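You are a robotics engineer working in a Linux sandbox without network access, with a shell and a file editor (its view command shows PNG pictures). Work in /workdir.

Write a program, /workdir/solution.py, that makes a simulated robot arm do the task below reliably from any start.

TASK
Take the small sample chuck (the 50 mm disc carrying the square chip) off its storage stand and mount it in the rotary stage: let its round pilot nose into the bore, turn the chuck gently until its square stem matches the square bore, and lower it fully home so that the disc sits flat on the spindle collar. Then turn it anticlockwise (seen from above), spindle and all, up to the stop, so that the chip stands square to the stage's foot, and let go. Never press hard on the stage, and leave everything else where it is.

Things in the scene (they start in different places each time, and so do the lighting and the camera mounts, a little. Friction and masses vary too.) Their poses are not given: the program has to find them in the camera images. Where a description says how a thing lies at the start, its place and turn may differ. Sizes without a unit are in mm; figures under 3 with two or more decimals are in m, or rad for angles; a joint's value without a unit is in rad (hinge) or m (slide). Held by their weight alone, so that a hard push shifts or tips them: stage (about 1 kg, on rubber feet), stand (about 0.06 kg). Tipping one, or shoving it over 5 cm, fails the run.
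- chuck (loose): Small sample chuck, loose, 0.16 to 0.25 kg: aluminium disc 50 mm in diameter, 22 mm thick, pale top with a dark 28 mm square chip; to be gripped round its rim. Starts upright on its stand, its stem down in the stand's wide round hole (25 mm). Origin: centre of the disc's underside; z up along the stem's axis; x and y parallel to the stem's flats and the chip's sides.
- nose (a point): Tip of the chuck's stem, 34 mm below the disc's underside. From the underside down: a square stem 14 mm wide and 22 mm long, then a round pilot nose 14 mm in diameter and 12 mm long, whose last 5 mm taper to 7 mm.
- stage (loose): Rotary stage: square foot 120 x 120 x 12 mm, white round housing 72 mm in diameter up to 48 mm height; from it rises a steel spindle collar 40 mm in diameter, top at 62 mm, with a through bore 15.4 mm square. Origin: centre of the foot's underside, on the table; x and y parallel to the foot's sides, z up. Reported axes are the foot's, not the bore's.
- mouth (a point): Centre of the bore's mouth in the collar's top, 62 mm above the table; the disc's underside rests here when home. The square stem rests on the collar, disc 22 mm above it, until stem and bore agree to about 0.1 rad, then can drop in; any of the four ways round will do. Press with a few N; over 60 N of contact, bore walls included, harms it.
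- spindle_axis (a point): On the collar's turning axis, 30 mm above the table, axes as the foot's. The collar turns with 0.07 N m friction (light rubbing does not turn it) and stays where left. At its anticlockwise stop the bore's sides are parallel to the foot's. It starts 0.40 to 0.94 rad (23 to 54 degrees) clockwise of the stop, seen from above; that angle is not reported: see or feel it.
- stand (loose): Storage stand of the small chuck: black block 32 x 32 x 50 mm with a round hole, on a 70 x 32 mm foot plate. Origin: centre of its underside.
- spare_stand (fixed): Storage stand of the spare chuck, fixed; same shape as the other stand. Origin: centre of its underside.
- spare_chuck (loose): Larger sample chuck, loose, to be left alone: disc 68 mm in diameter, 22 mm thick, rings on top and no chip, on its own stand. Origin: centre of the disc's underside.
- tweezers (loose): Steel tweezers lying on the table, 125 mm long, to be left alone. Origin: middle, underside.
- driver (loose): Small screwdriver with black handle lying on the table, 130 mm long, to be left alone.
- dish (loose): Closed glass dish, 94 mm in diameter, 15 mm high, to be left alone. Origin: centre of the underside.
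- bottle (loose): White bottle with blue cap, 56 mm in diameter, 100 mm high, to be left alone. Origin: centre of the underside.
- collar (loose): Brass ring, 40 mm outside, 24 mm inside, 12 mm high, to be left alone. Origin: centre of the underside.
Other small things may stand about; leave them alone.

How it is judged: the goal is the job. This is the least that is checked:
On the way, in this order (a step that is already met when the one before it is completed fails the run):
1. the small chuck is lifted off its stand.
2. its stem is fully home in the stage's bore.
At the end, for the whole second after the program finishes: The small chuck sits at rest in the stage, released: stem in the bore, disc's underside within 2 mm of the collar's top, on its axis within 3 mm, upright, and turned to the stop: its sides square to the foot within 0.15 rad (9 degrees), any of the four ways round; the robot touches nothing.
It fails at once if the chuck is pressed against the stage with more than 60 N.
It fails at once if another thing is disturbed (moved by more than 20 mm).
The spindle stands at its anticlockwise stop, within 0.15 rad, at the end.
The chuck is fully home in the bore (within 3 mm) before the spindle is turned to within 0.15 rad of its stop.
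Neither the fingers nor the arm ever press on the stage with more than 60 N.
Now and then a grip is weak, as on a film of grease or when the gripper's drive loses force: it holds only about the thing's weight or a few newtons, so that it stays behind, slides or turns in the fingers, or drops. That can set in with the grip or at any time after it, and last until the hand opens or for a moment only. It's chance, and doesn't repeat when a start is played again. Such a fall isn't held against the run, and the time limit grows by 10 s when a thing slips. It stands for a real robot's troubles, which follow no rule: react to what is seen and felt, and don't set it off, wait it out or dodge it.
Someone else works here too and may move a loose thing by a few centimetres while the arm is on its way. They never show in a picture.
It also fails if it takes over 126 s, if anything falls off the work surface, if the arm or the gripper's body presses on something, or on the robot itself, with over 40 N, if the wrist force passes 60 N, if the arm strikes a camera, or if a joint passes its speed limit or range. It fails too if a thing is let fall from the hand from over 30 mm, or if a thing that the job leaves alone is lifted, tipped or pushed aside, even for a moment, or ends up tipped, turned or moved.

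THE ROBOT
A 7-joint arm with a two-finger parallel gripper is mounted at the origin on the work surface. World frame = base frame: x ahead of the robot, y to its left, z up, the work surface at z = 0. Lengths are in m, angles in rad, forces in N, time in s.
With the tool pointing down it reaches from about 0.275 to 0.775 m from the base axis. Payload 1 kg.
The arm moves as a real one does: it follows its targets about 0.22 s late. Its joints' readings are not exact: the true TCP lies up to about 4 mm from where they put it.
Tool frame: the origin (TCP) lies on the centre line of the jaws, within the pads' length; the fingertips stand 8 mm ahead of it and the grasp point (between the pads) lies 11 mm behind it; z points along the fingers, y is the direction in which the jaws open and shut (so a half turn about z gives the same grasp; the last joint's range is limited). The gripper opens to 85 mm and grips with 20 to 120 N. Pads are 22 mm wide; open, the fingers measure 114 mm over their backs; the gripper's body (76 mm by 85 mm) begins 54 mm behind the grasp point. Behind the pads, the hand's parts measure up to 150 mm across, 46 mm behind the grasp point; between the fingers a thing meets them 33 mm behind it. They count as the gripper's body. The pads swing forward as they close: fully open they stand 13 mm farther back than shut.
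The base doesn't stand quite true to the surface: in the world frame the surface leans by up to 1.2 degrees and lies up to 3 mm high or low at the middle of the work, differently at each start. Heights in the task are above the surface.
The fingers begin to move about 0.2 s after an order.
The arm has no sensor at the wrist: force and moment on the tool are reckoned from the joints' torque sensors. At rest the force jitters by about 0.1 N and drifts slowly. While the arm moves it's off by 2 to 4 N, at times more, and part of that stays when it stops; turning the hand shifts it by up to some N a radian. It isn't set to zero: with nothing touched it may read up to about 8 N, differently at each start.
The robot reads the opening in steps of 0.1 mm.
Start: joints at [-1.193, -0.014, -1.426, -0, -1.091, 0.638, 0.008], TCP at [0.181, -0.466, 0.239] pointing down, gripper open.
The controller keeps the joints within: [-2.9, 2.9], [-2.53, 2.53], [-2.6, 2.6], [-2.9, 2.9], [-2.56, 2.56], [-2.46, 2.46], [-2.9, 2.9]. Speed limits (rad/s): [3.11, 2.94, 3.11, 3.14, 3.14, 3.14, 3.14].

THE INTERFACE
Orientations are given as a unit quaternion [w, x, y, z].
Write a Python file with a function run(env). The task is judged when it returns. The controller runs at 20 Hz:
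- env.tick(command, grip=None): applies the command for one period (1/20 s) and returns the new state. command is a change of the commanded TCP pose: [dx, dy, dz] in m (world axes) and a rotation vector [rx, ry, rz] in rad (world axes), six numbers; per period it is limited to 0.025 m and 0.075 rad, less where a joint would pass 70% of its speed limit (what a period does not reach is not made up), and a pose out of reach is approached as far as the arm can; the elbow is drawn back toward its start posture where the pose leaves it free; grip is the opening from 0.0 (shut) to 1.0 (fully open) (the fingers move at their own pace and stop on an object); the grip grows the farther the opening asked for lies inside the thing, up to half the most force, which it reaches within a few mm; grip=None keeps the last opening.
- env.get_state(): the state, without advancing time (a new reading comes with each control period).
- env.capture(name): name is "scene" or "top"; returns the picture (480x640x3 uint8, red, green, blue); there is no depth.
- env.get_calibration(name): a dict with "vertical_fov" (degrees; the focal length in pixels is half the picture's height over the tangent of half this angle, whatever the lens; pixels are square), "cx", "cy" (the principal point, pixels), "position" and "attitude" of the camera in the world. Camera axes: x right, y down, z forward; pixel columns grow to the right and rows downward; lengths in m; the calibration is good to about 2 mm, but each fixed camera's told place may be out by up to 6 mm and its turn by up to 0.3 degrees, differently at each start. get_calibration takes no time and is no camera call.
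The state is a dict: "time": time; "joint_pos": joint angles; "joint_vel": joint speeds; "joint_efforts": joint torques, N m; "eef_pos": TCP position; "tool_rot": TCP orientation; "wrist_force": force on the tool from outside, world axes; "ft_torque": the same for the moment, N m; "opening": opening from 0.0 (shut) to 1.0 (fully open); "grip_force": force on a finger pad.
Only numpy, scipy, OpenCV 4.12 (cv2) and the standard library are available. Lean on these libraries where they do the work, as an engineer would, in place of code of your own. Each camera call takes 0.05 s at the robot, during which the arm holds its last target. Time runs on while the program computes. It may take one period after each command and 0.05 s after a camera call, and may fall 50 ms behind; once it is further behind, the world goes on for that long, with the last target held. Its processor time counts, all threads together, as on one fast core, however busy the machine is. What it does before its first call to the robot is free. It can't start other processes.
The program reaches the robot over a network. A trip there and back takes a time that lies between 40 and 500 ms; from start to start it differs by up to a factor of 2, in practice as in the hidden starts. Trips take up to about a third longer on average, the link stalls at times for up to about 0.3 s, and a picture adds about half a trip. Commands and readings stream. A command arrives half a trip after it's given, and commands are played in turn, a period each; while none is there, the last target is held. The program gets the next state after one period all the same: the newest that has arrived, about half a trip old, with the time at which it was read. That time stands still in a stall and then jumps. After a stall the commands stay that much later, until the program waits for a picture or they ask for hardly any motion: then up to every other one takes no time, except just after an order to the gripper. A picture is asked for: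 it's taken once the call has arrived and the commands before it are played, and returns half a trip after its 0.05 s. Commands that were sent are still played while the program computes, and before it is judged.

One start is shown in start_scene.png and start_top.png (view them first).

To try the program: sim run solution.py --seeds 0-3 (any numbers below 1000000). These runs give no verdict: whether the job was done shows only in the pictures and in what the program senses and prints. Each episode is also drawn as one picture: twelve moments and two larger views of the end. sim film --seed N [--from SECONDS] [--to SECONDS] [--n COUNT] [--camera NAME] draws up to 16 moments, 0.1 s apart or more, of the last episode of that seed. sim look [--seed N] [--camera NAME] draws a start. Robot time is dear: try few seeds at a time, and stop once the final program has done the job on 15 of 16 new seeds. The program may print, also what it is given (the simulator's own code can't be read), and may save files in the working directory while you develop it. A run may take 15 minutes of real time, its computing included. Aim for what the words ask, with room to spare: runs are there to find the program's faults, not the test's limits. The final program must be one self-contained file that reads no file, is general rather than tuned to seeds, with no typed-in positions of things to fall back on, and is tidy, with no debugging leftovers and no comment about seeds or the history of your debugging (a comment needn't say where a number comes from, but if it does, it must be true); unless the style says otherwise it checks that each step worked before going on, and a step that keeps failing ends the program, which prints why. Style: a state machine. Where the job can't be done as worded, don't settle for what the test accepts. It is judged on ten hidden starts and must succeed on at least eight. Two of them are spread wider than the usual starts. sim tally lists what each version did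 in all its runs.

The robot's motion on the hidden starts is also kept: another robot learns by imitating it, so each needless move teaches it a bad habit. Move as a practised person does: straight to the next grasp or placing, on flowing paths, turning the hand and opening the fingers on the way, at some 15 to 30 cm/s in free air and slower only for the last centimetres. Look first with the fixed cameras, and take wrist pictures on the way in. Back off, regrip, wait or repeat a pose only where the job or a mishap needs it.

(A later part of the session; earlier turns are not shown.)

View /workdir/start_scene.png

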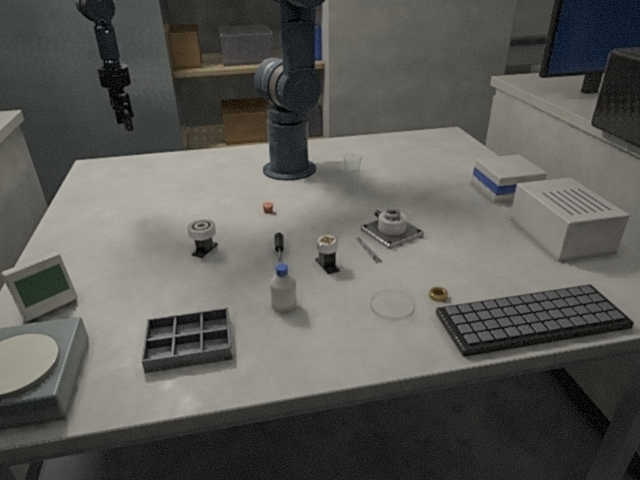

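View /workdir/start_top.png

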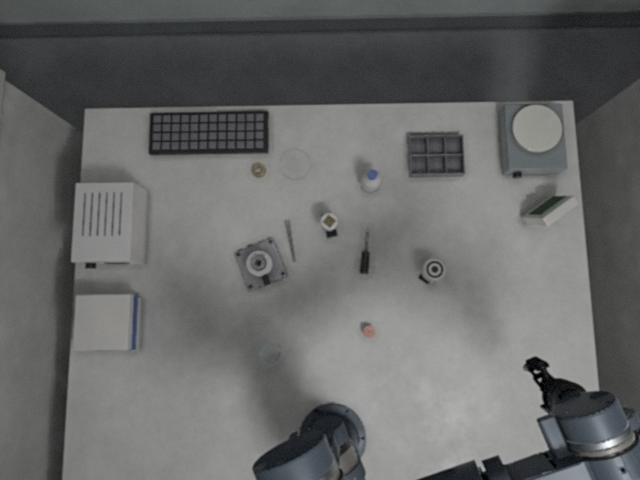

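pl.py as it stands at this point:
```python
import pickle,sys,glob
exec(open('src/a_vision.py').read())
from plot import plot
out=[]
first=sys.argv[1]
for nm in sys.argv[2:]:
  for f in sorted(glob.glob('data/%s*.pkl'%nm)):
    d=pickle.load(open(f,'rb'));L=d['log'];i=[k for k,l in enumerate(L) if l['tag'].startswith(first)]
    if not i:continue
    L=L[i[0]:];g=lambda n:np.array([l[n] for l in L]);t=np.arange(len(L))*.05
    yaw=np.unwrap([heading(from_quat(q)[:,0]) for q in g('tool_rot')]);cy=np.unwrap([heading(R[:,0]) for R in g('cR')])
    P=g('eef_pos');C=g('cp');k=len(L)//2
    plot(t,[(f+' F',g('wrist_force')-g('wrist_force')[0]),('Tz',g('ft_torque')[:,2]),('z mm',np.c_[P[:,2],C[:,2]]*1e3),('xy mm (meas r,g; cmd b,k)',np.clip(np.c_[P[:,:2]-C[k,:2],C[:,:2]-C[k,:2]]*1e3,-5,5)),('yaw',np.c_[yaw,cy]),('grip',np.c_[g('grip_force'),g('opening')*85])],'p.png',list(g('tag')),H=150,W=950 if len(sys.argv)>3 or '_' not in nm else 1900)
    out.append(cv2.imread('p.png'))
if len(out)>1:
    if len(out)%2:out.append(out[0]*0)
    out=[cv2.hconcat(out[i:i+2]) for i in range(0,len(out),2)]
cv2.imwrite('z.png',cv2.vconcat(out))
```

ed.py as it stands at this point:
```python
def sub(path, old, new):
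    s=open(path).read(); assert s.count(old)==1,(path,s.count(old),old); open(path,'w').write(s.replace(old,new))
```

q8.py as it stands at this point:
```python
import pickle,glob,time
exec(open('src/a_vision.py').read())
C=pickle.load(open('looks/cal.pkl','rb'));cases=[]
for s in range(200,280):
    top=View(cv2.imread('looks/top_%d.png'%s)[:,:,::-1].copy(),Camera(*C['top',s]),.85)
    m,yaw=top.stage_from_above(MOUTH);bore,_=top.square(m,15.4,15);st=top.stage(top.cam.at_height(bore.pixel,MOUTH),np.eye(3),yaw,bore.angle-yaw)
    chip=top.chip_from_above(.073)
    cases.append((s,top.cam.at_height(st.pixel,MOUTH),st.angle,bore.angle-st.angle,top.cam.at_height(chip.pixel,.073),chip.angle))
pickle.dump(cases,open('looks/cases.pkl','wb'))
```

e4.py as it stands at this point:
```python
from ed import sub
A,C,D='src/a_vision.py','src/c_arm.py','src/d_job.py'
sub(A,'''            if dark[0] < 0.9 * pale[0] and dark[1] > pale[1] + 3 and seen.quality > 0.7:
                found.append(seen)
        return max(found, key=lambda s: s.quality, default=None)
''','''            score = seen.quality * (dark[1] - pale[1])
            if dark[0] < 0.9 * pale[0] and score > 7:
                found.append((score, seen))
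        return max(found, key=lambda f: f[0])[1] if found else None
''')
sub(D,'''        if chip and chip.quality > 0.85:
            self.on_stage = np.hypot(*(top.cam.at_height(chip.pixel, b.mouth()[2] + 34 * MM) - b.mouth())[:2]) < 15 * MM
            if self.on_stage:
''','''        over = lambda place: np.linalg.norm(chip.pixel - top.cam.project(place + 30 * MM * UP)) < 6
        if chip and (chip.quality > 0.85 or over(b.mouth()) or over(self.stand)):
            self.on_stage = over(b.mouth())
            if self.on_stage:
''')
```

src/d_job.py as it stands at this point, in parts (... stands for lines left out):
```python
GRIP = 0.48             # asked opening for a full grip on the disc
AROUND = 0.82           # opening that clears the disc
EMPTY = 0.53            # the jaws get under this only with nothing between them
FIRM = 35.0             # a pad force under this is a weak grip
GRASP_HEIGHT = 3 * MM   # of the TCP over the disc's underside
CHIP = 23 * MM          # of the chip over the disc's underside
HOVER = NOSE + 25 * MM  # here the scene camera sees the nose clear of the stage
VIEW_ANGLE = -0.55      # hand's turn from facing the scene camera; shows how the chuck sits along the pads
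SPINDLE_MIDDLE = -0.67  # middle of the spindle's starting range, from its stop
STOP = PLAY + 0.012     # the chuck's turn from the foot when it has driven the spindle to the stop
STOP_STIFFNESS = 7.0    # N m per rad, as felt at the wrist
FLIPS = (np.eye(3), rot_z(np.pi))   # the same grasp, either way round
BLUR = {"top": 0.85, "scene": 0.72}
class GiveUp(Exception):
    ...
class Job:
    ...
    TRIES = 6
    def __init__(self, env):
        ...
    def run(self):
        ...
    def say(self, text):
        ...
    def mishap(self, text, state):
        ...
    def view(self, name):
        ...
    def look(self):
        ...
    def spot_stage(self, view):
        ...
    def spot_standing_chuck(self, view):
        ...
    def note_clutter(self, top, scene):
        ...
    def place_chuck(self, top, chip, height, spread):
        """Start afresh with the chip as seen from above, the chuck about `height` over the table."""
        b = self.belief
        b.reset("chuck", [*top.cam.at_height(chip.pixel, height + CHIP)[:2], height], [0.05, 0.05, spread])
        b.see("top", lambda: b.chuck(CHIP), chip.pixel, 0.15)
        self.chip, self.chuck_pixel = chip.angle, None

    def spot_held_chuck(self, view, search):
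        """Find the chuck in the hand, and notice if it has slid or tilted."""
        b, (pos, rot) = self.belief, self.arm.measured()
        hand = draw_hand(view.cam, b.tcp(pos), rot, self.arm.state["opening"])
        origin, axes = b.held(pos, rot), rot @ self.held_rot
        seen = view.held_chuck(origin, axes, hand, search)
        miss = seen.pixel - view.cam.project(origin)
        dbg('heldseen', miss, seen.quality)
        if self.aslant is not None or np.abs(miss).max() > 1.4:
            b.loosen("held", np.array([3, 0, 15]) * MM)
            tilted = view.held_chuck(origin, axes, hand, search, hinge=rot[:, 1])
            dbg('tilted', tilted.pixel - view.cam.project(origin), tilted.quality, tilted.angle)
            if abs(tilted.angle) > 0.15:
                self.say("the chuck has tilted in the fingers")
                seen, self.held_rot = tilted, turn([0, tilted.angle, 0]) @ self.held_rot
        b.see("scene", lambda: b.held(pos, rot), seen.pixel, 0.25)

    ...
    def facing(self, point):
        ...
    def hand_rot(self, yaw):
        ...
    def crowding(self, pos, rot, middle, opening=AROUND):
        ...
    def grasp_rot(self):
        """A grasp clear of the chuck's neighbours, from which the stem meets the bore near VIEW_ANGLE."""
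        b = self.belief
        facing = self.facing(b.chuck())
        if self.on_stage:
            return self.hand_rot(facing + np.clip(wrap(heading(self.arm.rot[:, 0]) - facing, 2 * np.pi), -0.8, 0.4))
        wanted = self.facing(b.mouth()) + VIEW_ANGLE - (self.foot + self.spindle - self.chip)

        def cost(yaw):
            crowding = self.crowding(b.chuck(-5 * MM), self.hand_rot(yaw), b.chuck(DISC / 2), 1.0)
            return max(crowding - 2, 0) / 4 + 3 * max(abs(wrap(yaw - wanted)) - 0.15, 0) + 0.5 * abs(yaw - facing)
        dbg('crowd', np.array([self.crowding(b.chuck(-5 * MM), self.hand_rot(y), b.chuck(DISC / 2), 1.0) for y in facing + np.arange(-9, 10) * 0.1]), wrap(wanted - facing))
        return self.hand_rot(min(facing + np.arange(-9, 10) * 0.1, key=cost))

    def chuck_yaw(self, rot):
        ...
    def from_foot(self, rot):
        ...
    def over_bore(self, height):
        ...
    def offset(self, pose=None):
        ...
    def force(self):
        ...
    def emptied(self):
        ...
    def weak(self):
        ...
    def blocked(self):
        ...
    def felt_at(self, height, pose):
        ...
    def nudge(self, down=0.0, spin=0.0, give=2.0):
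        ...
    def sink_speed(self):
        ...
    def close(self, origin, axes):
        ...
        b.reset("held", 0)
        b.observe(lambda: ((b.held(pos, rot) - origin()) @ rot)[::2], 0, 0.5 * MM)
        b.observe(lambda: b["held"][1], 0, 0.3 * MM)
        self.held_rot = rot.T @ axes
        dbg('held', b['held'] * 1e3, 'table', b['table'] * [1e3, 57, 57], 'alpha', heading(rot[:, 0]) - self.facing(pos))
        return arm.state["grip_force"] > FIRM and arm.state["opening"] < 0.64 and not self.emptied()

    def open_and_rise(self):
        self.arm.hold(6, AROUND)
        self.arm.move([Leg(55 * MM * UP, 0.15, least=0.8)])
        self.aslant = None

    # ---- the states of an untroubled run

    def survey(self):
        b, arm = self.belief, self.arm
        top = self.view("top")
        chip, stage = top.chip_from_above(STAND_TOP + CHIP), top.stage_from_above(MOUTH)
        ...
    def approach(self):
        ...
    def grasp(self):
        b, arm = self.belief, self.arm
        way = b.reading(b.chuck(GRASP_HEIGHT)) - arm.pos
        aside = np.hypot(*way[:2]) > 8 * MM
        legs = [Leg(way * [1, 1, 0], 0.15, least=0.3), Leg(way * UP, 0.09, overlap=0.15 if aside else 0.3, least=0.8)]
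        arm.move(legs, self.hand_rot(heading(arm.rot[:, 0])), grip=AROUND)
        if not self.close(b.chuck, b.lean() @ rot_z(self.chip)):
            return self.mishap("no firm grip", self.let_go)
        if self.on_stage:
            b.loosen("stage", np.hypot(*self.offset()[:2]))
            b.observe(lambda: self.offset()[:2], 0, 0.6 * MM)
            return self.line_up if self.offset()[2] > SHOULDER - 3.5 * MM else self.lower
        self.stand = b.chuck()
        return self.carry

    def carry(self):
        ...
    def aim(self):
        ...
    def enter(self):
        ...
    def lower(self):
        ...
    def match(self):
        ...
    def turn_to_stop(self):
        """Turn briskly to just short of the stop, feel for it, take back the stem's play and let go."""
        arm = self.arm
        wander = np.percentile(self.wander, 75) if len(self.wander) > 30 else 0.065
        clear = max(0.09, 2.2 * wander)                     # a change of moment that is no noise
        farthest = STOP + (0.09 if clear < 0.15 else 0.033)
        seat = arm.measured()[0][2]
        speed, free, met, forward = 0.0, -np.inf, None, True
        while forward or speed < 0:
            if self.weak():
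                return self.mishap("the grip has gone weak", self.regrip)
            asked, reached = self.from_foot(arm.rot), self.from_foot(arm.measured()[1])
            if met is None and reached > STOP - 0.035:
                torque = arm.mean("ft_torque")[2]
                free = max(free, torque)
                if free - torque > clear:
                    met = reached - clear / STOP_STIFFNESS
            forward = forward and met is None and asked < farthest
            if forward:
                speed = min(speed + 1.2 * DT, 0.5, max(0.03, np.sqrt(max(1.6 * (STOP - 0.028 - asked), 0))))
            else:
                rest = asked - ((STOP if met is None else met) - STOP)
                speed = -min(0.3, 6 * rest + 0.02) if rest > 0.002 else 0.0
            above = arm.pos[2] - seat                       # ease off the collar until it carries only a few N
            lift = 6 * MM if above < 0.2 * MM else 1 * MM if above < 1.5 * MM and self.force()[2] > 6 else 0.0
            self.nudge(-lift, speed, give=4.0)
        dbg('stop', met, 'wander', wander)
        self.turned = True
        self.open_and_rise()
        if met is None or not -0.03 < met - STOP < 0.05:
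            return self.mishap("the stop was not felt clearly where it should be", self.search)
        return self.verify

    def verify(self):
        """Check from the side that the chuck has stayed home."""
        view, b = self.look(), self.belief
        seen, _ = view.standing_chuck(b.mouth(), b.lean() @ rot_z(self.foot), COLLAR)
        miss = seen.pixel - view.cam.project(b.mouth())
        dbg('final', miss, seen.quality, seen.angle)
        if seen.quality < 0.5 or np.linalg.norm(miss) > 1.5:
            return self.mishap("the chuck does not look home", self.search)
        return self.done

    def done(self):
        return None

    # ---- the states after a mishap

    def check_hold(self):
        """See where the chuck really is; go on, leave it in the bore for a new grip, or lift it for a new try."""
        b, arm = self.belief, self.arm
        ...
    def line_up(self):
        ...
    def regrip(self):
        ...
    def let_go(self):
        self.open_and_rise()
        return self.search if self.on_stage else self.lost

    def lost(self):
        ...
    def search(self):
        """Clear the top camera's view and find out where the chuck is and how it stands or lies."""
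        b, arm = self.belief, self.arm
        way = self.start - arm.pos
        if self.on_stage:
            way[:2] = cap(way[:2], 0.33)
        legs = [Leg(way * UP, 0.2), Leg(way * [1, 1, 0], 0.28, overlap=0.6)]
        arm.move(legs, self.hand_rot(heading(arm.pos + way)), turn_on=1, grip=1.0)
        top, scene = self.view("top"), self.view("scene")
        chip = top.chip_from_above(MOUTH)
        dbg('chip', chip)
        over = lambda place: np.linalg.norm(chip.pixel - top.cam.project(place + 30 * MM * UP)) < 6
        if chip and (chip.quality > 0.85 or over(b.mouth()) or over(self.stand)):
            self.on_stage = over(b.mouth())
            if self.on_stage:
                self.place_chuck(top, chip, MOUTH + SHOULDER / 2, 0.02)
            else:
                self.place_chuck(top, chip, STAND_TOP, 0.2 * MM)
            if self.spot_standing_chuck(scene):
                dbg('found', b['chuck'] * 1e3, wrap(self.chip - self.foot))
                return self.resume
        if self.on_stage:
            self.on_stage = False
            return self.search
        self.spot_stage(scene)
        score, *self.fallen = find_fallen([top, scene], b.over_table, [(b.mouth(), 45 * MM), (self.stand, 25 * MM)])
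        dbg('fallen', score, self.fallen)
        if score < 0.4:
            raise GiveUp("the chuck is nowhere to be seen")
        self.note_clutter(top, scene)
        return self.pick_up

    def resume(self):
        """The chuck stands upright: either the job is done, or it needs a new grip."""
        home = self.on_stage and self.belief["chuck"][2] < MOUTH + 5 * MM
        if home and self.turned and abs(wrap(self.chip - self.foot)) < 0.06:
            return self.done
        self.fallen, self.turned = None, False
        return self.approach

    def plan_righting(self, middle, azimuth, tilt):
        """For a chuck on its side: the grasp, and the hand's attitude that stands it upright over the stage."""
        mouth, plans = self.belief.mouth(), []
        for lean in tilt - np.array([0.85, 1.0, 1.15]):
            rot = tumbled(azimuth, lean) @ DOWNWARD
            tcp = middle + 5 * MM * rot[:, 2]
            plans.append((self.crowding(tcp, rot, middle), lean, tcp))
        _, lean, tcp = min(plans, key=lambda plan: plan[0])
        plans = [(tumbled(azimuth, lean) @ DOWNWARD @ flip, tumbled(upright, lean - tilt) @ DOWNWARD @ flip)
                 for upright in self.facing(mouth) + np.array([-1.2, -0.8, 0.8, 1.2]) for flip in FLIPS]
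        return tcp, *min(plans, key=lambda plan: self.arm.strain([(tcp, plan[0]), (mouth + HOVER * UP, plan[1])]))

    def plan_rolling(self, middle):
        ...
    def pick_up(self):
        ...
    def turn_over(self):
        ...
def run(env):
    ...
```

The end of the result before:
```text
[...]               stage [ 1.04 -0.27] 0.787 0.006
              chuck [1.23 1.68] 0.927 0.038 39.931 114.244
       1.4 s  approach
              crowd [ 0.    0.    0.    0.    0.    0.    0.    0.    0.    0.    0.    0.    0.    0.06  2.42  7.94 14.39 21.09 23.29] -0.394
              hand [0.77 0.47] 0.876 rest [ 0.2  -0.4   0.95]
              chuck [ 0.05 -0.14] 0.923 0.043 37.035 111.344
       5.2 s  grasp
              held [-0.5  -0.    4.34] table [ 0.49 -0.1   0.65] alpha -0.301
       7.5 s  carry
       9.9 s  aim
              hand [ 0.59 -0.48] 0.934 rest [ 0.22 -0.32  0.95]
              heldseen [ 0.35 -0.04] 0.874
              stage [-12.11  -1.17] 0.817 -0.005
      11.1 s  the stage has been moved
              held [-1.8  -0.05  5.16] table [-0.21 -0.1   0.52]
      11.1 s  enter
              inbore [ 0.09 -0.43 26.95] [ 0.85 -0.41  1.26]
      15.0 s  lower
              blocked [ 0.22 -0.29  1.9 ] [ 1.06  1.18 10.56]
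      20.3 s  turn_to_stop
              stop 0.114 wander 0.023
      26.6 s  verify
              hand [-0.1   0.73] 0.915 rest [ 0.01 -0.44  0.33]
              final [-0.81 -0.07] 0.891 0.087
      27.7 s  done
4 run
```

```bash
cd /workdir && cat > q12.py <<'EOF'
import pickle,glob,numpy as np
for f in sorted(glob.glob('data/[drm][1-9]_*.pkl')):
    L=pickle.load(open(f,'rb'))['log'];g=np.array([l['grip_force'] for l in L]);t=np.array([l['time'] for l in L])
    cmd=[];c=1
    for l in L:c=c if l['grip'] is None else l['grip'];cmd.append(c)
    out=[];i=0
    while i<len(g):
        if g[i]>35:
            j=i
            while j<len(g) and g[j]>2:j+=1
            w=[k for k in range(i,j-2) if g[k:k+3].max()<35]
            out.append('%.0fs'%(t[min(j,len(g)-1)]-t[i])+('[weak@%.2f %.0fN]'%(t[w[0]]-t[i],g[w[0]+2]) if w else ''));i=j
        i+=1
    print(f[5:-4],*out)
EOF
python3 q12.py; python3 pl.py lower r8_54700
```

View /workdir/z.png

```text
d1_08975 2s
d1_24856 2s
d1_77265 1s[weak@0.24 12N] 19s
d1_95402 2s
d1_98465 2s
d1_98832 2s
d2_08975 2s 12s 2s 1s 2s 2s 2s
d2_95402 2s 11s 2s 2s 2s 2s 2s
d2_98465 2s 12s 2s 49s
d3_95402 2s 4s 11s 1s[weak@0.26 9N] 1s[weak@0.24 16N] 6s
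d3_98465 2s 12s 3s 6s
d4_95402 2s 4s 12s 6s
d4_98832 2s 12s 14s
m1_14082 26s
m1_51074 27s
r1_23813 16s
r1_65204 27s
r2_23813 37s
r4_11456 1s[weak@0.24 16N]
r4_12102 15s
r4_23667 18s
r4_48638 14s
r5_04735 17s
r5_48638 16s
r5_56227 19s
r5_88871 1s[weak@0.22 5N] 19s
r6_52769 15s
r6_79663 18s
r6_90714 19s
r6_95050 19s
r7_38387 34s
r7_67167 18s
r7_99098 26s 19s
r8_38387 17s
r8_54700 19s 1s[weak@0.23 10N] 1s[weak@0.22 7N] 3s 4s
r8_90055 19s
r8_99098 1s[weak@0.25 9N] 17s
```

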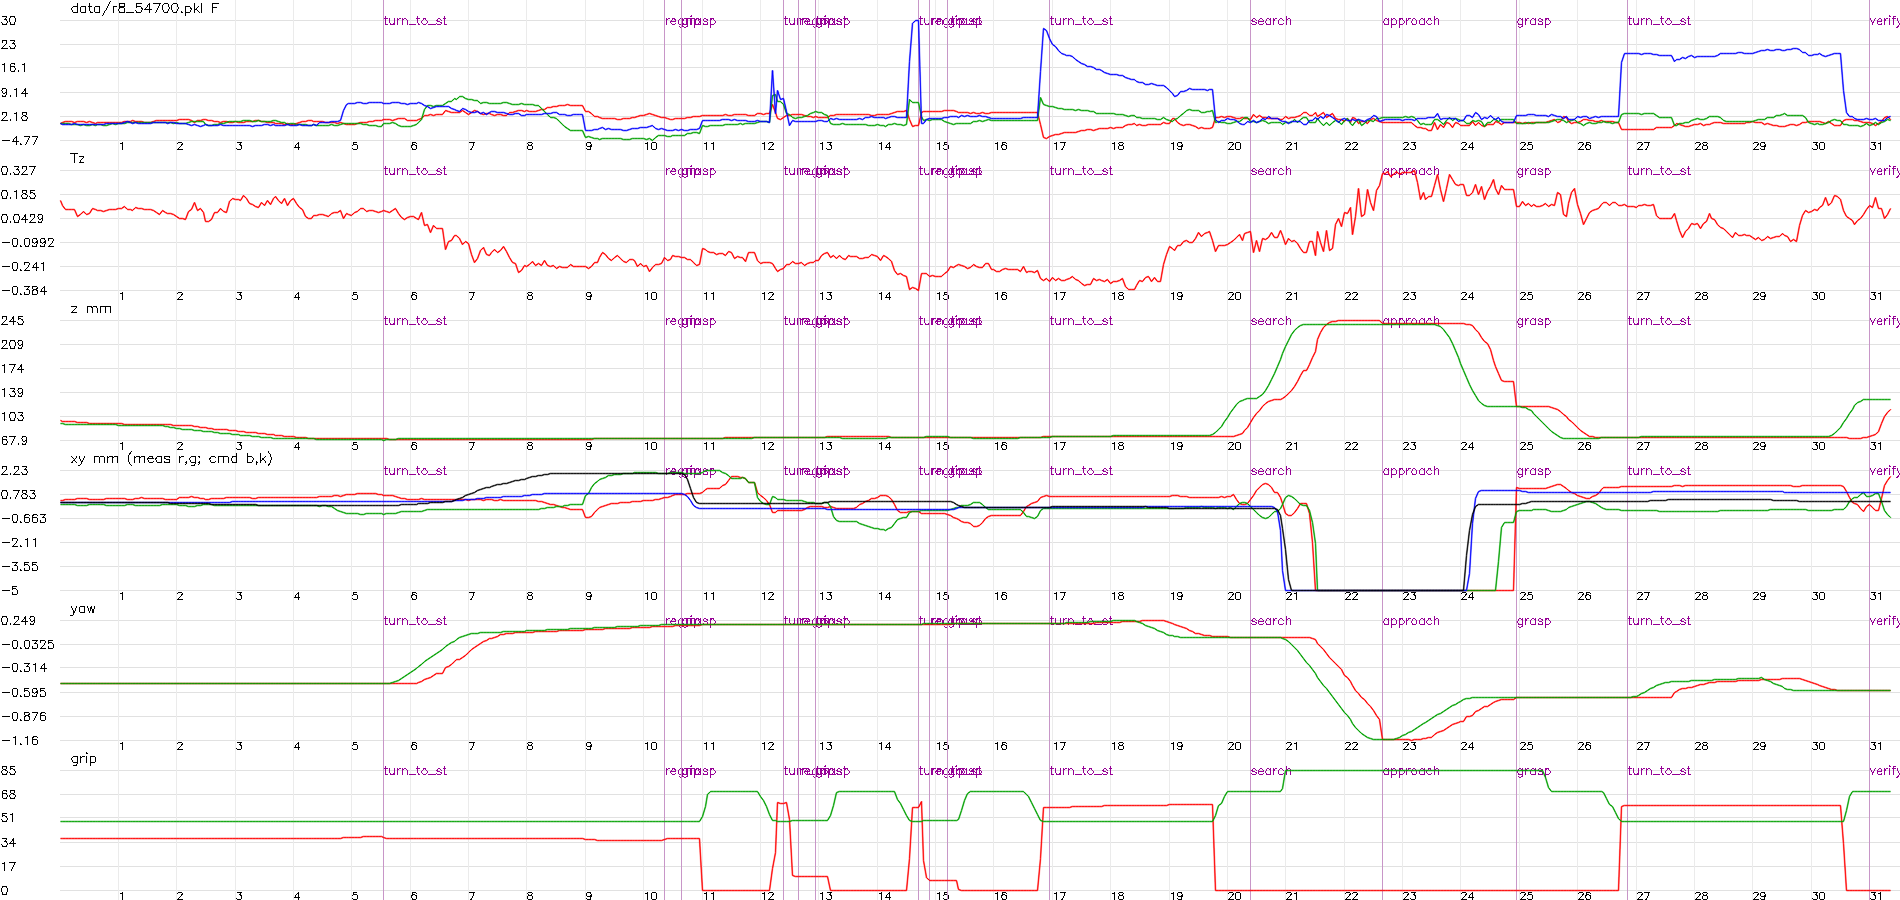

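```bash
cd /workdir && cat > e10.py <<'EOF'
from ed import sub
A,C,D='src/a_vision.py','src/c_arm.py','src/d_job.py'
s=open(D).read()
i=s.index("        self.turned = True\n");j=s.index('    def done(self)')
s=s[:i]+'''        self.turned = True
        return self.withdraw

    def withdraw(self):
        """Let go, and swing the hand just far enough aside for both cameras to check the result."""
        arm = self.arm
        outward = np.copysign(0.15, heading(arm.pos) - heading(self.belief.camera("top").pos)) / np.hypot(*arm.pos[:2])
        arm.hold(6, AROUND)
        arm.move([Leg(0.12 * UP, 0.2), Leg(rot_z(outward) @ arm.pos - arm.pos, 0.25, overlap=0.5)])
        if self.find_upright(self.view("top"), self.view("scene")):
            return self.review
        return self.mishap("the chuck is not to be seen in the stage", self.search)

    def review(self):
        """The chuck stands upright: either the job is done, or it needs a new grip."""
        height, askew = self.belief["chuck"][2] - MOUTH, wrap(self.chip - self.foot)
        if self.on_stage:
            self.say(f"the disc is {height / MM:.1f} mm over the collar, {askew:.3f} rad from square")
            if self.turned and height < 4 * MM and abs(askew) < 0.07:
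                return self.done
        self.fallen, self.turned = None, False
        return self.approach

'''+s[j:]
i=s.index("    def resume(self)");j=s.index('    def plan_righting(')
s=s[:i]+s[j:]
i=s.index("        chip = top.chip_from_above(MOUTH)");j=s.index('''        if self.on_stage:
            self.on_stage = False
            return self.search''')
s=s[:i]+'''        if self.find_upright(top, scene):
            return self.review
'''+s[j:]
open(D,'w').write(s)
sub(D,'''    def spot_held_chuck(''','''    def find_upright(self, top, scene):
        """Find the chuck afresh in both pictures, if it stands in the stage or on its stand."""
        mouth, chip = self.belief.mouth(), top.chip_from_above(MOUTH)
        dbg('chip', chip)
        over = lambda place: np.linalg.norm(chip.pixel - top.cam.project(place + 30 * MM * UP)) < 6
        if not chip or not (chip.quality > 0.85 or over(mouth) or over(self.stand)):
            return False
        self.on_stage = over(mouth)
        if self.on_stage:
            self.place_chuck(top, chip, MOUTH + SHOULDER / 2, 20 * MM)
        else:
            self.place_chuck(top, chip, STAND_TOP, 0.2 * MM)
        return self.spot_standing_chuck(scene)

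    def spot_held_chuck(''')
sub(D,"rest = asked - ((STOP if met is None else met) - STOP)","rest = asked - (0.0 if met is None else (met - STOP) / 2)")
sub(D,"TRIES = 6","TRIES = 8")
sub(D,'''    def open_and_rise(self):
        self.arm.hold(6, AROUND)
        self.arm.move([Leg(55 * MM * UP, 0.15, least=0.8)])
        self.aslant = None

''','')
sub(D,'''        self.open_and_rise()
''','''        self.arm.hold(6, AROUND)
        self.arm.move([Leg(55 * MM * UP, 0.15, least=0.8)])
        self.aslant = None
''')
EOF
python3 e10.py
cat > build.py <<'EOF'
import re
s=''.join(open('src/%s.py'%n).read() for n in('a_vision','b_belief','c_arm','d_job'))
s=''.join(l for l in s.splitlines(True) if 'dbg(' not in l)
open('solution.py','w').write(s)
for i,l in enumerate(s.splitlines(),1):
    if len(l)>120:print(i,len(l),l)
EOF
python3 build.py; python3 -m pyflakes solution.py; sed -n '/the job$/,$p' solution.py | head -420
```

```text
473 125             score += sample(cv2.matchTemplate(window, template, cv2.TM_CCORR), view.cam.project(middle + grid) - centre + 22)
808 121             in_place = untouched and seen.quality > 0.65 and np.linalg.norm(seen.pixel - view.cam.project(b.chuck())) < 4
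1322 128         legs = [Leg(35 * MM * UP, 0.1), Leg(way * [1, 1, 0], 0.1, overlap=0.2), Leg((way[2] - 35 * MM) * UP, 0.04, overlap=0.3)]
# ---------------------------------------------------------------- the job

GRIP = 0.48             # asked opening for a full grip on the disc
AROUND = 0.82           # opening that clears the disc
EMPTY = 0.53            # the jaws get under this only with nothing between them
FIRM = 35.0             # a pad force under this is a weak grip
GRASP_HEIGHT = 3 * MM   # of the TCP over the disc's underside
CHIP = 23 * MM          # of the chip over the disc's underside
HOVER = NOSE + 25 * MM  # here the scene camera sees the nose clear of the stage
VIEW_ANGLE = -0.55      # hand's turn from facing the scene camera; shows how the chuck sits along the pads
SPINDLE_MIDDLE = -0.67  # middle of the spindle's starting range, from its stop
STOP = PLAY + 0.012     # the chuck's turn from the foot when it has driven the spindle to the stop
STOP_STIFFNESS = 7.0    # N m per rad, as felt at the wrist
FLIPS = (np.eye(3), rot_z(np.pi))   # the same grasp, either way round
BLUR = {"top": 0.85, "scene": 0.72}


class GiveUp(Exception):
    pass


class Job:
    """The state machine: each state is a method that returns the next one."""

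    TRIES = 8

    def __init__(self, env):
        self.env, self.arm = env, Arm(env)
        self.belief = Belief({name: Camera.from_calibration(env.get_calibration(name)) for name in BLUR})
        self.start = self.arm.pos               # from here the arm hides nothing
        self.backdrop = {}                      # the first pictures, with no hand in the work
        self.foot = self.spindle = None         # turn of the stage's foot; turn of the bore from it
        self.chip, self.on_stage = None, False  # turn and support of the chuck while it stands free
        self.stand = None                       # place of its stand
        self.stage_pixel = self.chuck_pixel = None
        self.held_rot = None                    # the held chuck's axes in the tool frame
        self.aslant = None                      # with a fallen chuck in hand: the hand's attitude that rights it
        self.fallen = None                      # middle, azimuth and tilt of the chuck as it lay on the table
        self.clutter = []                       # each camera, and where its picture shows things
        self.zero = np.zeros(3)                 # the force reading with nothing touched
        self.wander = []                        # changes of the moment reading on the way down: its noise
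        self.turned = False                     # the hand has made the turn to the stop

    def run(self):
        state, visits = self.survey, Counter()
        while state:
            visits[state.__name__] += 1
            if visits[state.__name__] > self.TRIES:
                raise GiveUp(f"step '{state.__name__}' keeps failing")
            self.say(state.__name__)
            state = state()

    def say(self, text):
        print(f"{self.arm.state['time']:6.1f} s  {text}")

    def mishap(self, text, state):
        self.say(text)
        return state

    # ---- looking

    def view(self, name):
        image = self.env.capture(name)
        self.arm.refresh()
        backdrop = self.backdrop.get(name)
        self.backdrop.setdefault(name, image)
        return View(image, self.belief.camera(name), BLUR[name], backdrop)

    def look(self):
        """A scene picture with the arm at rest; the hand in it ties the camera to the arm."""
        b = self.belief
        self.arm.hold(8)
        view = self.view("scene")
        pos, rot = self.arm.measured()
        seen = view.hand(b.tcp(pos), rot, self.arm.state["opening"], LINKAGE, 4)
        if seen.quality > 0.6:
            b.see("scene", lambda: b.tcp(pos), seen.pixel, 0.6 if self.aslant is not None else 0.25)
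        view.cam = b.camera("scene")
        return view

    def spot_stage(self, view):
        """Find the empty stage in a scene picture, and notice if it has been moved."""
        b = self.belief
        seen = view.stage_from_the_side(b.mouth(), b.lean(), self.foot, self.spindle)
        if seen is None:
            return False
        before, slack = (view.cam.project(b.mouth()), 8) if self.stage_pixel is None else (self.stage_pixel, 0.8)
        if np.linalg.norm(seen.pixel - before) > slack:
            self.say("the stage has been moved")
            b.reset("stage", view.cam.at_height(seen.pixel, b.mouth()[2])[:2])
            if abs(seen.angle - self.foot) > 0.05:
                self.foot = seen.angle
        self.stage_pixel = seen.pixel
        b.see("scene", b.mouth, seen.pixel, 0.25)
        return True

    def spot_standing_chuck(self, view):
        """Find the upright chuck in a scene picture, and notice if it has been moved."""
        b = self.belief
        rot, level = b.lean() @ rot_z(self.chip), b.chuck()[2]
        untouched = self.held_rot is None
        for top in [*view.chip_spots(level + CHIP, 3, near=b.chuck()), *[b.chuck(CHIP)] * untouched]:
            seen, (_, under, rim, *_) = view.standing_chuck(top - CHIP * UP, rot, COLLAR if self.on_stage else STAND)
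            in_place = untouched and seen.quality > 0.65 and np.linalg.norm(seen.pixel - view.cam.project(b.chuck())) < 4
            if in_place or seen.quality > 0.4 and (self.on_stage or under[0] < 0.7 * rim[0]):
                break
        else:
            return False
        if self.chuck_pixel is not None and np.linalg.norm(seen.pixel - self.chuck_pixel) > 0.8:
            self.say("the chuck has been moved")
            b["chuck"][:2] = view.cam.at_height(seen.pixel, level)[:2]
            b.loosen("chuck", [0.05, 0.05, 0])
            if abs(seen.angle) > 0.2:
                self.chip += seen.angle
        self.chuck_pixel = seen.pixel
        b.see("scene", b.chuck, seen.pixel, 0.2)
        return True

    def note_clutter(self, top, scene):
        self.clutter = [(self.belief.camera("top"), top.clutter()), (self.belief.camera("scene"), scene.clutter())]

    def place_chuck(self, top, chip, height, spread):
        """Start afresh with the chip as seen from above, the chuck about `height` over the table."""
        b = self.belief
        b.reset("chuck", [*top.cam.at_height(chip.pixel, height + CHIP)[:2], height], [0.05, 0.05, spread])
        b.see("top", lambda: b.chuck(CHIP), chip.pixel, 0.15)
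        self.chip, self.chuck_pixel = chip.angle, None

    def find_upright(self, top, scene):
        """Find the chuck afresh in both pictures, if it stands in the stage or on its stand."""
        mouth, chip = self.belief.mouth(), top.chip_from_above(MOUTH)
        over = lambda place: np.linalg.norm(chip.pixel - top.cam.project(place + 30 * MM * UP)) < 6
        if not chip or not (chip.quality > 0.85 or over(mouth) or over(self.stand)):
            return False
        self.on_stage = over(mouth)
        if self.on_stage:
            self.place_chuck(top, chip, MOUTH + SHOULDER / 2, 20 * MM)
        else:
            self.place_chuck(top, chip, STAND_TOP, 0.2 * MM)
        return self.spot_standing_chuck(scene)

    def spot_held_chuck(self, view, search):
        """Find the chuck in the hand, and notice if it has slid or tilted."""
        b, (pos, rot) = self.belief, self.arm.measured()
        hand = draw_hand(view.cam, b.tcp(pos), rot, self.arm.state["opening"])
        origin, axes = b.held(pos, rot), rot @ self.held_rot
        seen = view.held_chuck(origin, axes, hand, search)
        miss = seen.pixel - view.cam.project(origin)
        if self.aslant is not None or np.abs(miss).max() > 1.4:
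            b.loosen("held", np.array([3, 0, 15]) * MM)
            tilted = view.held_chuck(origin, axes, hand, search, hinge=rot[:, 1])
            if abs(tilted.angle) > 0.15:
                self.say("the chuck has tilted in the fingers")
                seen, self.held_rot = tilted, turn([0, tilted.angle, 0]) @ self.held_rot
        b.see("scene", lambda: b.held(pos, rot), seen.pixel, 0.25)

    # ---- poses

    def facing(self, point):
        return heading(self.belief.camera("scene").pos - point)

    def hand_rot(self, yaw):
        return self.belief.lean() @ rot_z(yaw) @ DOWNWARD

    def crowding(self, pos, rot, middle, opening=AROUND):
        """How much of the open hand at this pose lies, in both pictures, on something besides the chuck."""
        body, linkage, tip, pad = hand_shapes(opening)
        finger = np.vstack(linkage + tip + pad)
        points = np.vstack([*body, finger, finger * [1, -1, 1]]) @ rot.T + pos
        points = np.vstack([points - back * rot[:, 2] for back in (0, 15 * MM, 30 * MM)])
        points = points[(points[:, 2] < 0.11) & (np.linalg.norm(points - middle, axis=1) > 32 * MM)]
        return np.prod([sample(mask, cam.project(points)) for cam, mask in self.clutter], 0).sum()

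    def grasp_rot(self):
        """A grasp clear of the chuck's neighbours, from which the stem meets the bore near VIEW_ANGLE."""
        b = self.belief
        facing = self.facing(b.chuck())
        if self.on_stage:
            return self.hand_rot(facing + np.clip(wrap(heading(self.arm.rot[:, 0]) - facing, 2 * np.pi), -0.8, 0.4))
        wanted = self.facing(b.mouth()) + VIEW_ANGLE - (self.foot + self.spindle - self.chip)

        def cost(yaw):
            crowding = self.crowding(b.chuck(-5 * MM), self.hand_rot(yaw), b.chuck(DISC / 2), 1.0)
            return max(crowding - 2, 0) / 4 + 3 * max(abs(wrap(yaw - wanted)) - 0.15, 0) + 0.5 * abs(yaw - facing)
        return self.hand_rot(min(facing + np.arange(-9, 10) * 0.1, key=cost))

    def chuck_yaw(self, rot):
        return heading((rot @ self.held_rot)[:, 0])

    def from_foot(self, rot):
        """The held chuck's turn from the stage's foot, in the quarter round the spindle's travel."""
        return wrap(self.chuck_yaw(rot) - self.foot + 0.5) - 0.5

    def over_bore(self, height):
        """The arm's pose with the held chuck upright at `height` over the mouth, lined up with the bore."""
        b = self.belief
        if self.aslant is not None:
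            yaw = self.chuck_yaw(self.aslant)
        else:
            yaw = self.chuck_yaw(self.hand_rot(self.facing(b.mouth()) - 0.1))    # never edge-on to the camera
            yaw += wrap(self.foot + self.spindle - yaw)
        rot = b.lean() @ rot_z(yaw) @ self.held_rot.T
        return b.reading(b.mouth() + height * b.lean()[:, 2] - rot @ b["held"]), rot

    def offset(self, pose=None):
        """The held chuck's origin from the mouth, along the table's axes."""
        b = self.belief
        return (b.held(*(pose or self.arm.measured())) - b.mouth()) @ b.lean()

    # ---- feeling

    def force(self):
        return self.arm.mean("wrist_force", 2) - self.zero

    def emptied(self):
        return self.lost if self.arm.state["opening"] < EMPTY else None

    def weak(self):
        return max(s["grip_force"] for s in list(self.arm.recent)[-2:]) < FIRM

    def blocked(self):
        old, new = self.arm.recent[-6], self.arm.recent[-1]
        return (self.force()[2] > 3.5 and new["time"] - old["time"] > 0.15
                and old["eef_pos"][2] - new["eef_pos"][2] < 0.2 * MM)

    def felt_at(self, height, pose):
        """Take in that at this pose the chuck was felt to be at `height` over the mouth."""
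        self.belief.loosen("table", [abs(self.offset(pose)[2] - height), 0, 0])
        self.belief.observe(lambda: self.offset(pose)[2], height, 0.5 * MM)

    def nudge(self, down=0.0, spin=0.0, give=2.0):
        """One period of motion along and about the bore's axis, giving way to sideways forces over `give`."""
        arm, axis, force = self.arm, self.belief.lean()[:, 2], self.force()
        excess = np.hypot(*force[:2]) - give - 0.3 * abs(force[2])
        aside = cap(force * [1, 1, 0], np.clip(excess * 0.6 * MM, 0, 1.5 * MM))
        rot = turn(axis * spin * DT) @ arm.rot
        arm.step(arm.pos + (aside - down * axis) * DT + (arm.rot - rot) @ self.belief["held"], rot)
        if spin == 0 and self.aslant is None:
            self.wander.append(abs(arm.mean("ft_torque")[2] - arm.mean("ft_torque", 3, ago=10)[2]))

    def sink_speed(self):
        """How fast the target may go down.

        The arm presses with about 7 N for each mm that its target lies beyond it, and its readings come
        late. So the target leads the reading by only a little where the chuck may land on something.
        """
        height = self.offset()[2]
        floor = height - (1.5 if self.force()[2] > 4 else 7) * MM
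        for landing, lead in ((NOSE, 3 * MM), (SHOULDER, 1.4 * MM), (0.5 * MM, 1.2 * MM)):
            if height > landing - 1.3 * MM or landing < SHOULDER:
                floor = max(floor, min(height, landing + 1.3 * MM) - lead)
        target = self.offset((self.arm.pos, self.arm.rot))[2] + SAG
        return np.clip((target - floor) / 0.2, 0, 15 * MM)

    def close(self, origin, axes):
        """Shut the jaws on the chuck, easing upward because the pads swing down as they bite."""
        b, arm = self.belief, self.arm
        for tick in range(35):
            if arm.recent[-2]["grip_force"] > FIRM and tick > 5 or self.emptied():
                break
            if arm.state["grip_force"] == 0:
                self.zero = arm.mean("wrist_force")
            rise = 0.25 * MM if 4 <= tick < 14 else 0
            arm.step(arm.pos + rise * UP, arm.rot, max(AROUND - 0.05 * tick, GRIP))
        pos, rot = arm.measured()
        b.reset("held", 0)
        b.observe(lambda: ((b.held(pos, rot) - origin()) @ rot)[::2], 0, 0.5 * MM)
        b.observe(lambda: b["held"][1], 0, 0.3 * MM)
        self.held_rot = rot.T @ axes
        return arm.state["grip_force"] > FIRM and arm.state["opening"] < 0.64 and not self.emptied()

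    # ---- the states of an untroubled run

    def survey(self):
        b, arm = self.belief, self.arm
        top = self.view("top")
        chip, stage = top.chip_from_above(STAND_TOP + CHIP), top.stage_from_above(MOUTH)
        if not (chip and stage):
            return self.mishap("the chuck or the stage is not to be seen", self.survey)
        mouth, yaw = stage
        bore, _ = top.square(mouth, 15.4, 15)
        stage = top.stage(top.cam.at_height(bore.pixel, MOUTH), np.eye(3), yaw, bore.angle - yaw)
        self.foot = stage.angle
        self.spindle = SPINDLE_MIDDLE + np.clip(wrap(bore.angle - stage.angle - SPINDLE_MIDDLE), -0.25, 0.25)
        b.reset("stage", top.cam.at_height(stage.pixel, MOUTH)[:2])
        b.see("top", b.mouth, (stage.pixel + bore.pixel) / 2, 0.2)
        self.place_chuck(top, chip, STAND_TOP, 0.2 * MM)
        side = np.sign((top.cam.pos - arm.pos) @ arm.rot[:, 1])
        finger = box(22, 22, -100, -10) + side * np.array([0, 57 * MM, 0])
        hand = top.hand(arm.pos, arm.rot, arm.state["opening"], finger, 4)
        if hand.quality > 0.5:
            b.see("top", lambda: b.tcp(arm.pos), hand.pixel, 0.5)
        scene = self.view("scene")
        self.spot_stage(scene)
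        self.spot_standing_chuck(scene)
        self.note_clutter(top, scene)
        return self.approach

    def approach(self):
        b, arm = self.belief, self.arm
        way = b.reading(b.chuck(DISC + 28 * MM)) - arm.pos
        legs = [Leg(way * [1, 1, 0], 0.28), Leg(way * UP, 0.2, overlap=0.85, least=0.8)]
        arm.move(legs, self.grasp_rot(), grip=1.0)
        if not self.on_stage:
            self.stand = b.chuck()
        view = self.look()
        arm.catch_up()
        if not self.spot_standing_chuck(view):
            return self.mishap("the chuck is not where it was", self.search)
        return self.grasp

    def grasp(self):
        b, arm = self.belief, self.arm
        way = b.reading(b.chuck(GRASP_HEIGHT)) - arm.pos
        aside = np.hypot(*way[:2]) > 8 * MM
        legs = [Leg(way * [1, 1, 0], 0.15, least=0.3), Leg(way * UP, 0.09, overlap=0.15 if aside else 0.3, least=0.8)]
        arm.move(legs, self.hand_rot(heading(arm.rot[:, 0])), grip=AROUND)
        if not self.close(b.chuck, b.lean() @ rot_z(self.chip)):
            return self.mishap("no firm grip", self.let_go)
        if self.on_stage:
            b.loosen("stage", np.hypot(*self.offset()[:2]))
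            b.observe(lambda: self.offset()[:2], 0, 0.6 * MM)
            return self.line_up if self.offset()[2] > SHOULDER - 3.5 * MM else self.lower
        self.stand = b.chuck()
        return self.carry

    def carry(self):
        arm = self.arm
        pos, rot = self.over_bore(HOVER)
        rise = (max(pos[2], arm.pos[2]) + 25 * MM - arm.pos[2]) * self.belief.lean()[:, 2]
        way = pos - arm.pos - rise
        legs = [Leg(rise, 0.2, least=0.9), Leg(way * [1, 1, 0], 0.28, overlap=0.45),
                Leg(way * UP, 0.15, overlap=0.65, least=0.8)]
        return arm.move(legs, rot, turn_on=1, watch=self.emptied) or self.aim

    def aim(self):
        view = self.look()
        self.arm.catch_up()
        if self.emptied():
            return self.lost
        self.spot_held_chuck(view, 6)
        if not self.spot_stage(view):
            return self.mishap("the stage is not to be seen", self.aim)
        return self.enter

    def enter(self):
        """Let the nose into the bore."""
        arm = self.arm
        pos, rot = self.over_bore(NOSE + 4 * MM)
        way = pos - arm.pos
        arm.move([Leg(way * [1, 1, 0], 0.1, least=0.3), Leg(way * UP, 0.05, overlap=0.3)], rot)
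        self.zero = arm.mean("wrist_force", 5)
        stuck = 0
        for _ in range(300):
            height, force = self.offset()[2], self.force()
            if self.emptied():
                return self.lost
            if height > NOSE + 3 * MM and force[2] < 4:
                self.zero = arm.mean("wrist_force", 5)
            if height < NOSE - 7 * MM:
                pose = arm.measured()
                self.belief.observe(lambda: self.offset(pose)[:2], 0, 0.8 * MM)
                self.on_stage = True
                return self.lower
            stuck = stuck + 1 if self.blocked() else 0
            on_taper = np.hypot(*force[:2]) > 0.35 * force[2]
            if stuck > (50 if on_taper else 12):
                break
            self.nudge(self.sink_speed(), give=1.0)
        return self.mishap("the nose has missed the bore", self.check_hold)

    def lower(self):
        """Lower the chuck until it rests on its square stem or is home."""
        stuck, dragged, heights = 0, 0.0, [self.offset()[2]]
        for _ in range(300):
            before, height, push = heights[-1], self.offset()[2], self.force()[2]
            heights.append(height)
            halted = len(heights) > 40 and heights[-40] - height < 0.3 * MM
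            stuck = stuck + 1 if halted or self.blocked() else 0
            dragged += (before - height) * (push > 4)
            if self.emptied() or self.weak() and (push > 1.5 or height < 2 * MM):
                return self.mishap("the grip has gone weak", self.check_hold)
            if self.aslant is not None and (stuck or height < SHOULDER - 2 * MM):
                return self.check_hold
            if stuck > 3 and abs(height - SHOULDER) < 3.5 * MM:
                return self.mishap("the stem rests on the collar", self.check_hold)
            if (stuck and height < 2 * MM and push > 5) or (stuck > 8 and height < 3.5 * MM):
                return self.turn_to_stop
            fingers_low = height + self.belief["held"][2] < -3 * MM
            if stuck > 30 or dragged > 5 * MM or height < -3 * MM or fingers_low:
                break
            self.nudge(self.sink_speed(), give=2.0 if height > SHOULDER - 2 * MM else 3.0)
        return self.mishap("the chuck does not come home as it should", self.check_hold)

    def match(self):
        """Turn the lightly pressed stem to and fro, in widening sweeps, until it drops in."""
        arm, level = self.arm, self.offset()[2]
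        turned = lambda rot: SPINDLE_MIDDLE + wrap(self.from_foot(rot) - SPINDLE_MIDDLE)
        way = np.copysign(1, SPINDLE_MIDDLE - self.spindle)
        if abs(self.spindle - turned(arm.rot)) > 0.1:
            way = np.sign(self.spindle - turned(arm.rot))
        for reach in (0.15, -0.15, 0.3, -0.3, 0.7, -0.7):
            target = np.clip(self.spindle + way * reach, -1.0, -0.34)
            while abs(rest := target - turned(arm.rot)) > 0.005:
                if self.weak():
                    return self.mishap("the grip has gone weak", self.check_hold)
                if self.offset()[2] < level - 1.5 * MM:
                    return self.lower
                push = self.force()[2]
                giving = push < 2.5 and self.offset()[2] < level - 0.3 * MM
                self.nudge(self.sink_speed() if push < 12 else -0.5 * MM,
                           np.sign(rest) * (0.03 if giving else 0.15), give=0.5)
        return self.mishap("the stem does not match the bore", self.let_go)

    def turn_to_stop(self):
        """Turn briskly to just short of the stop, feel for it, take back the stem's play and let go."""
        arm = self.arm
        wander = np.percentile(self.wander, 75) if len(self.wander) > 30 else 0.065
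        clear = max(0.09, 2.2 * wander)                     # a change of moment that is no noise
        farthest = STOP + (0.09 if clear < 0.15 else 0.033)
```

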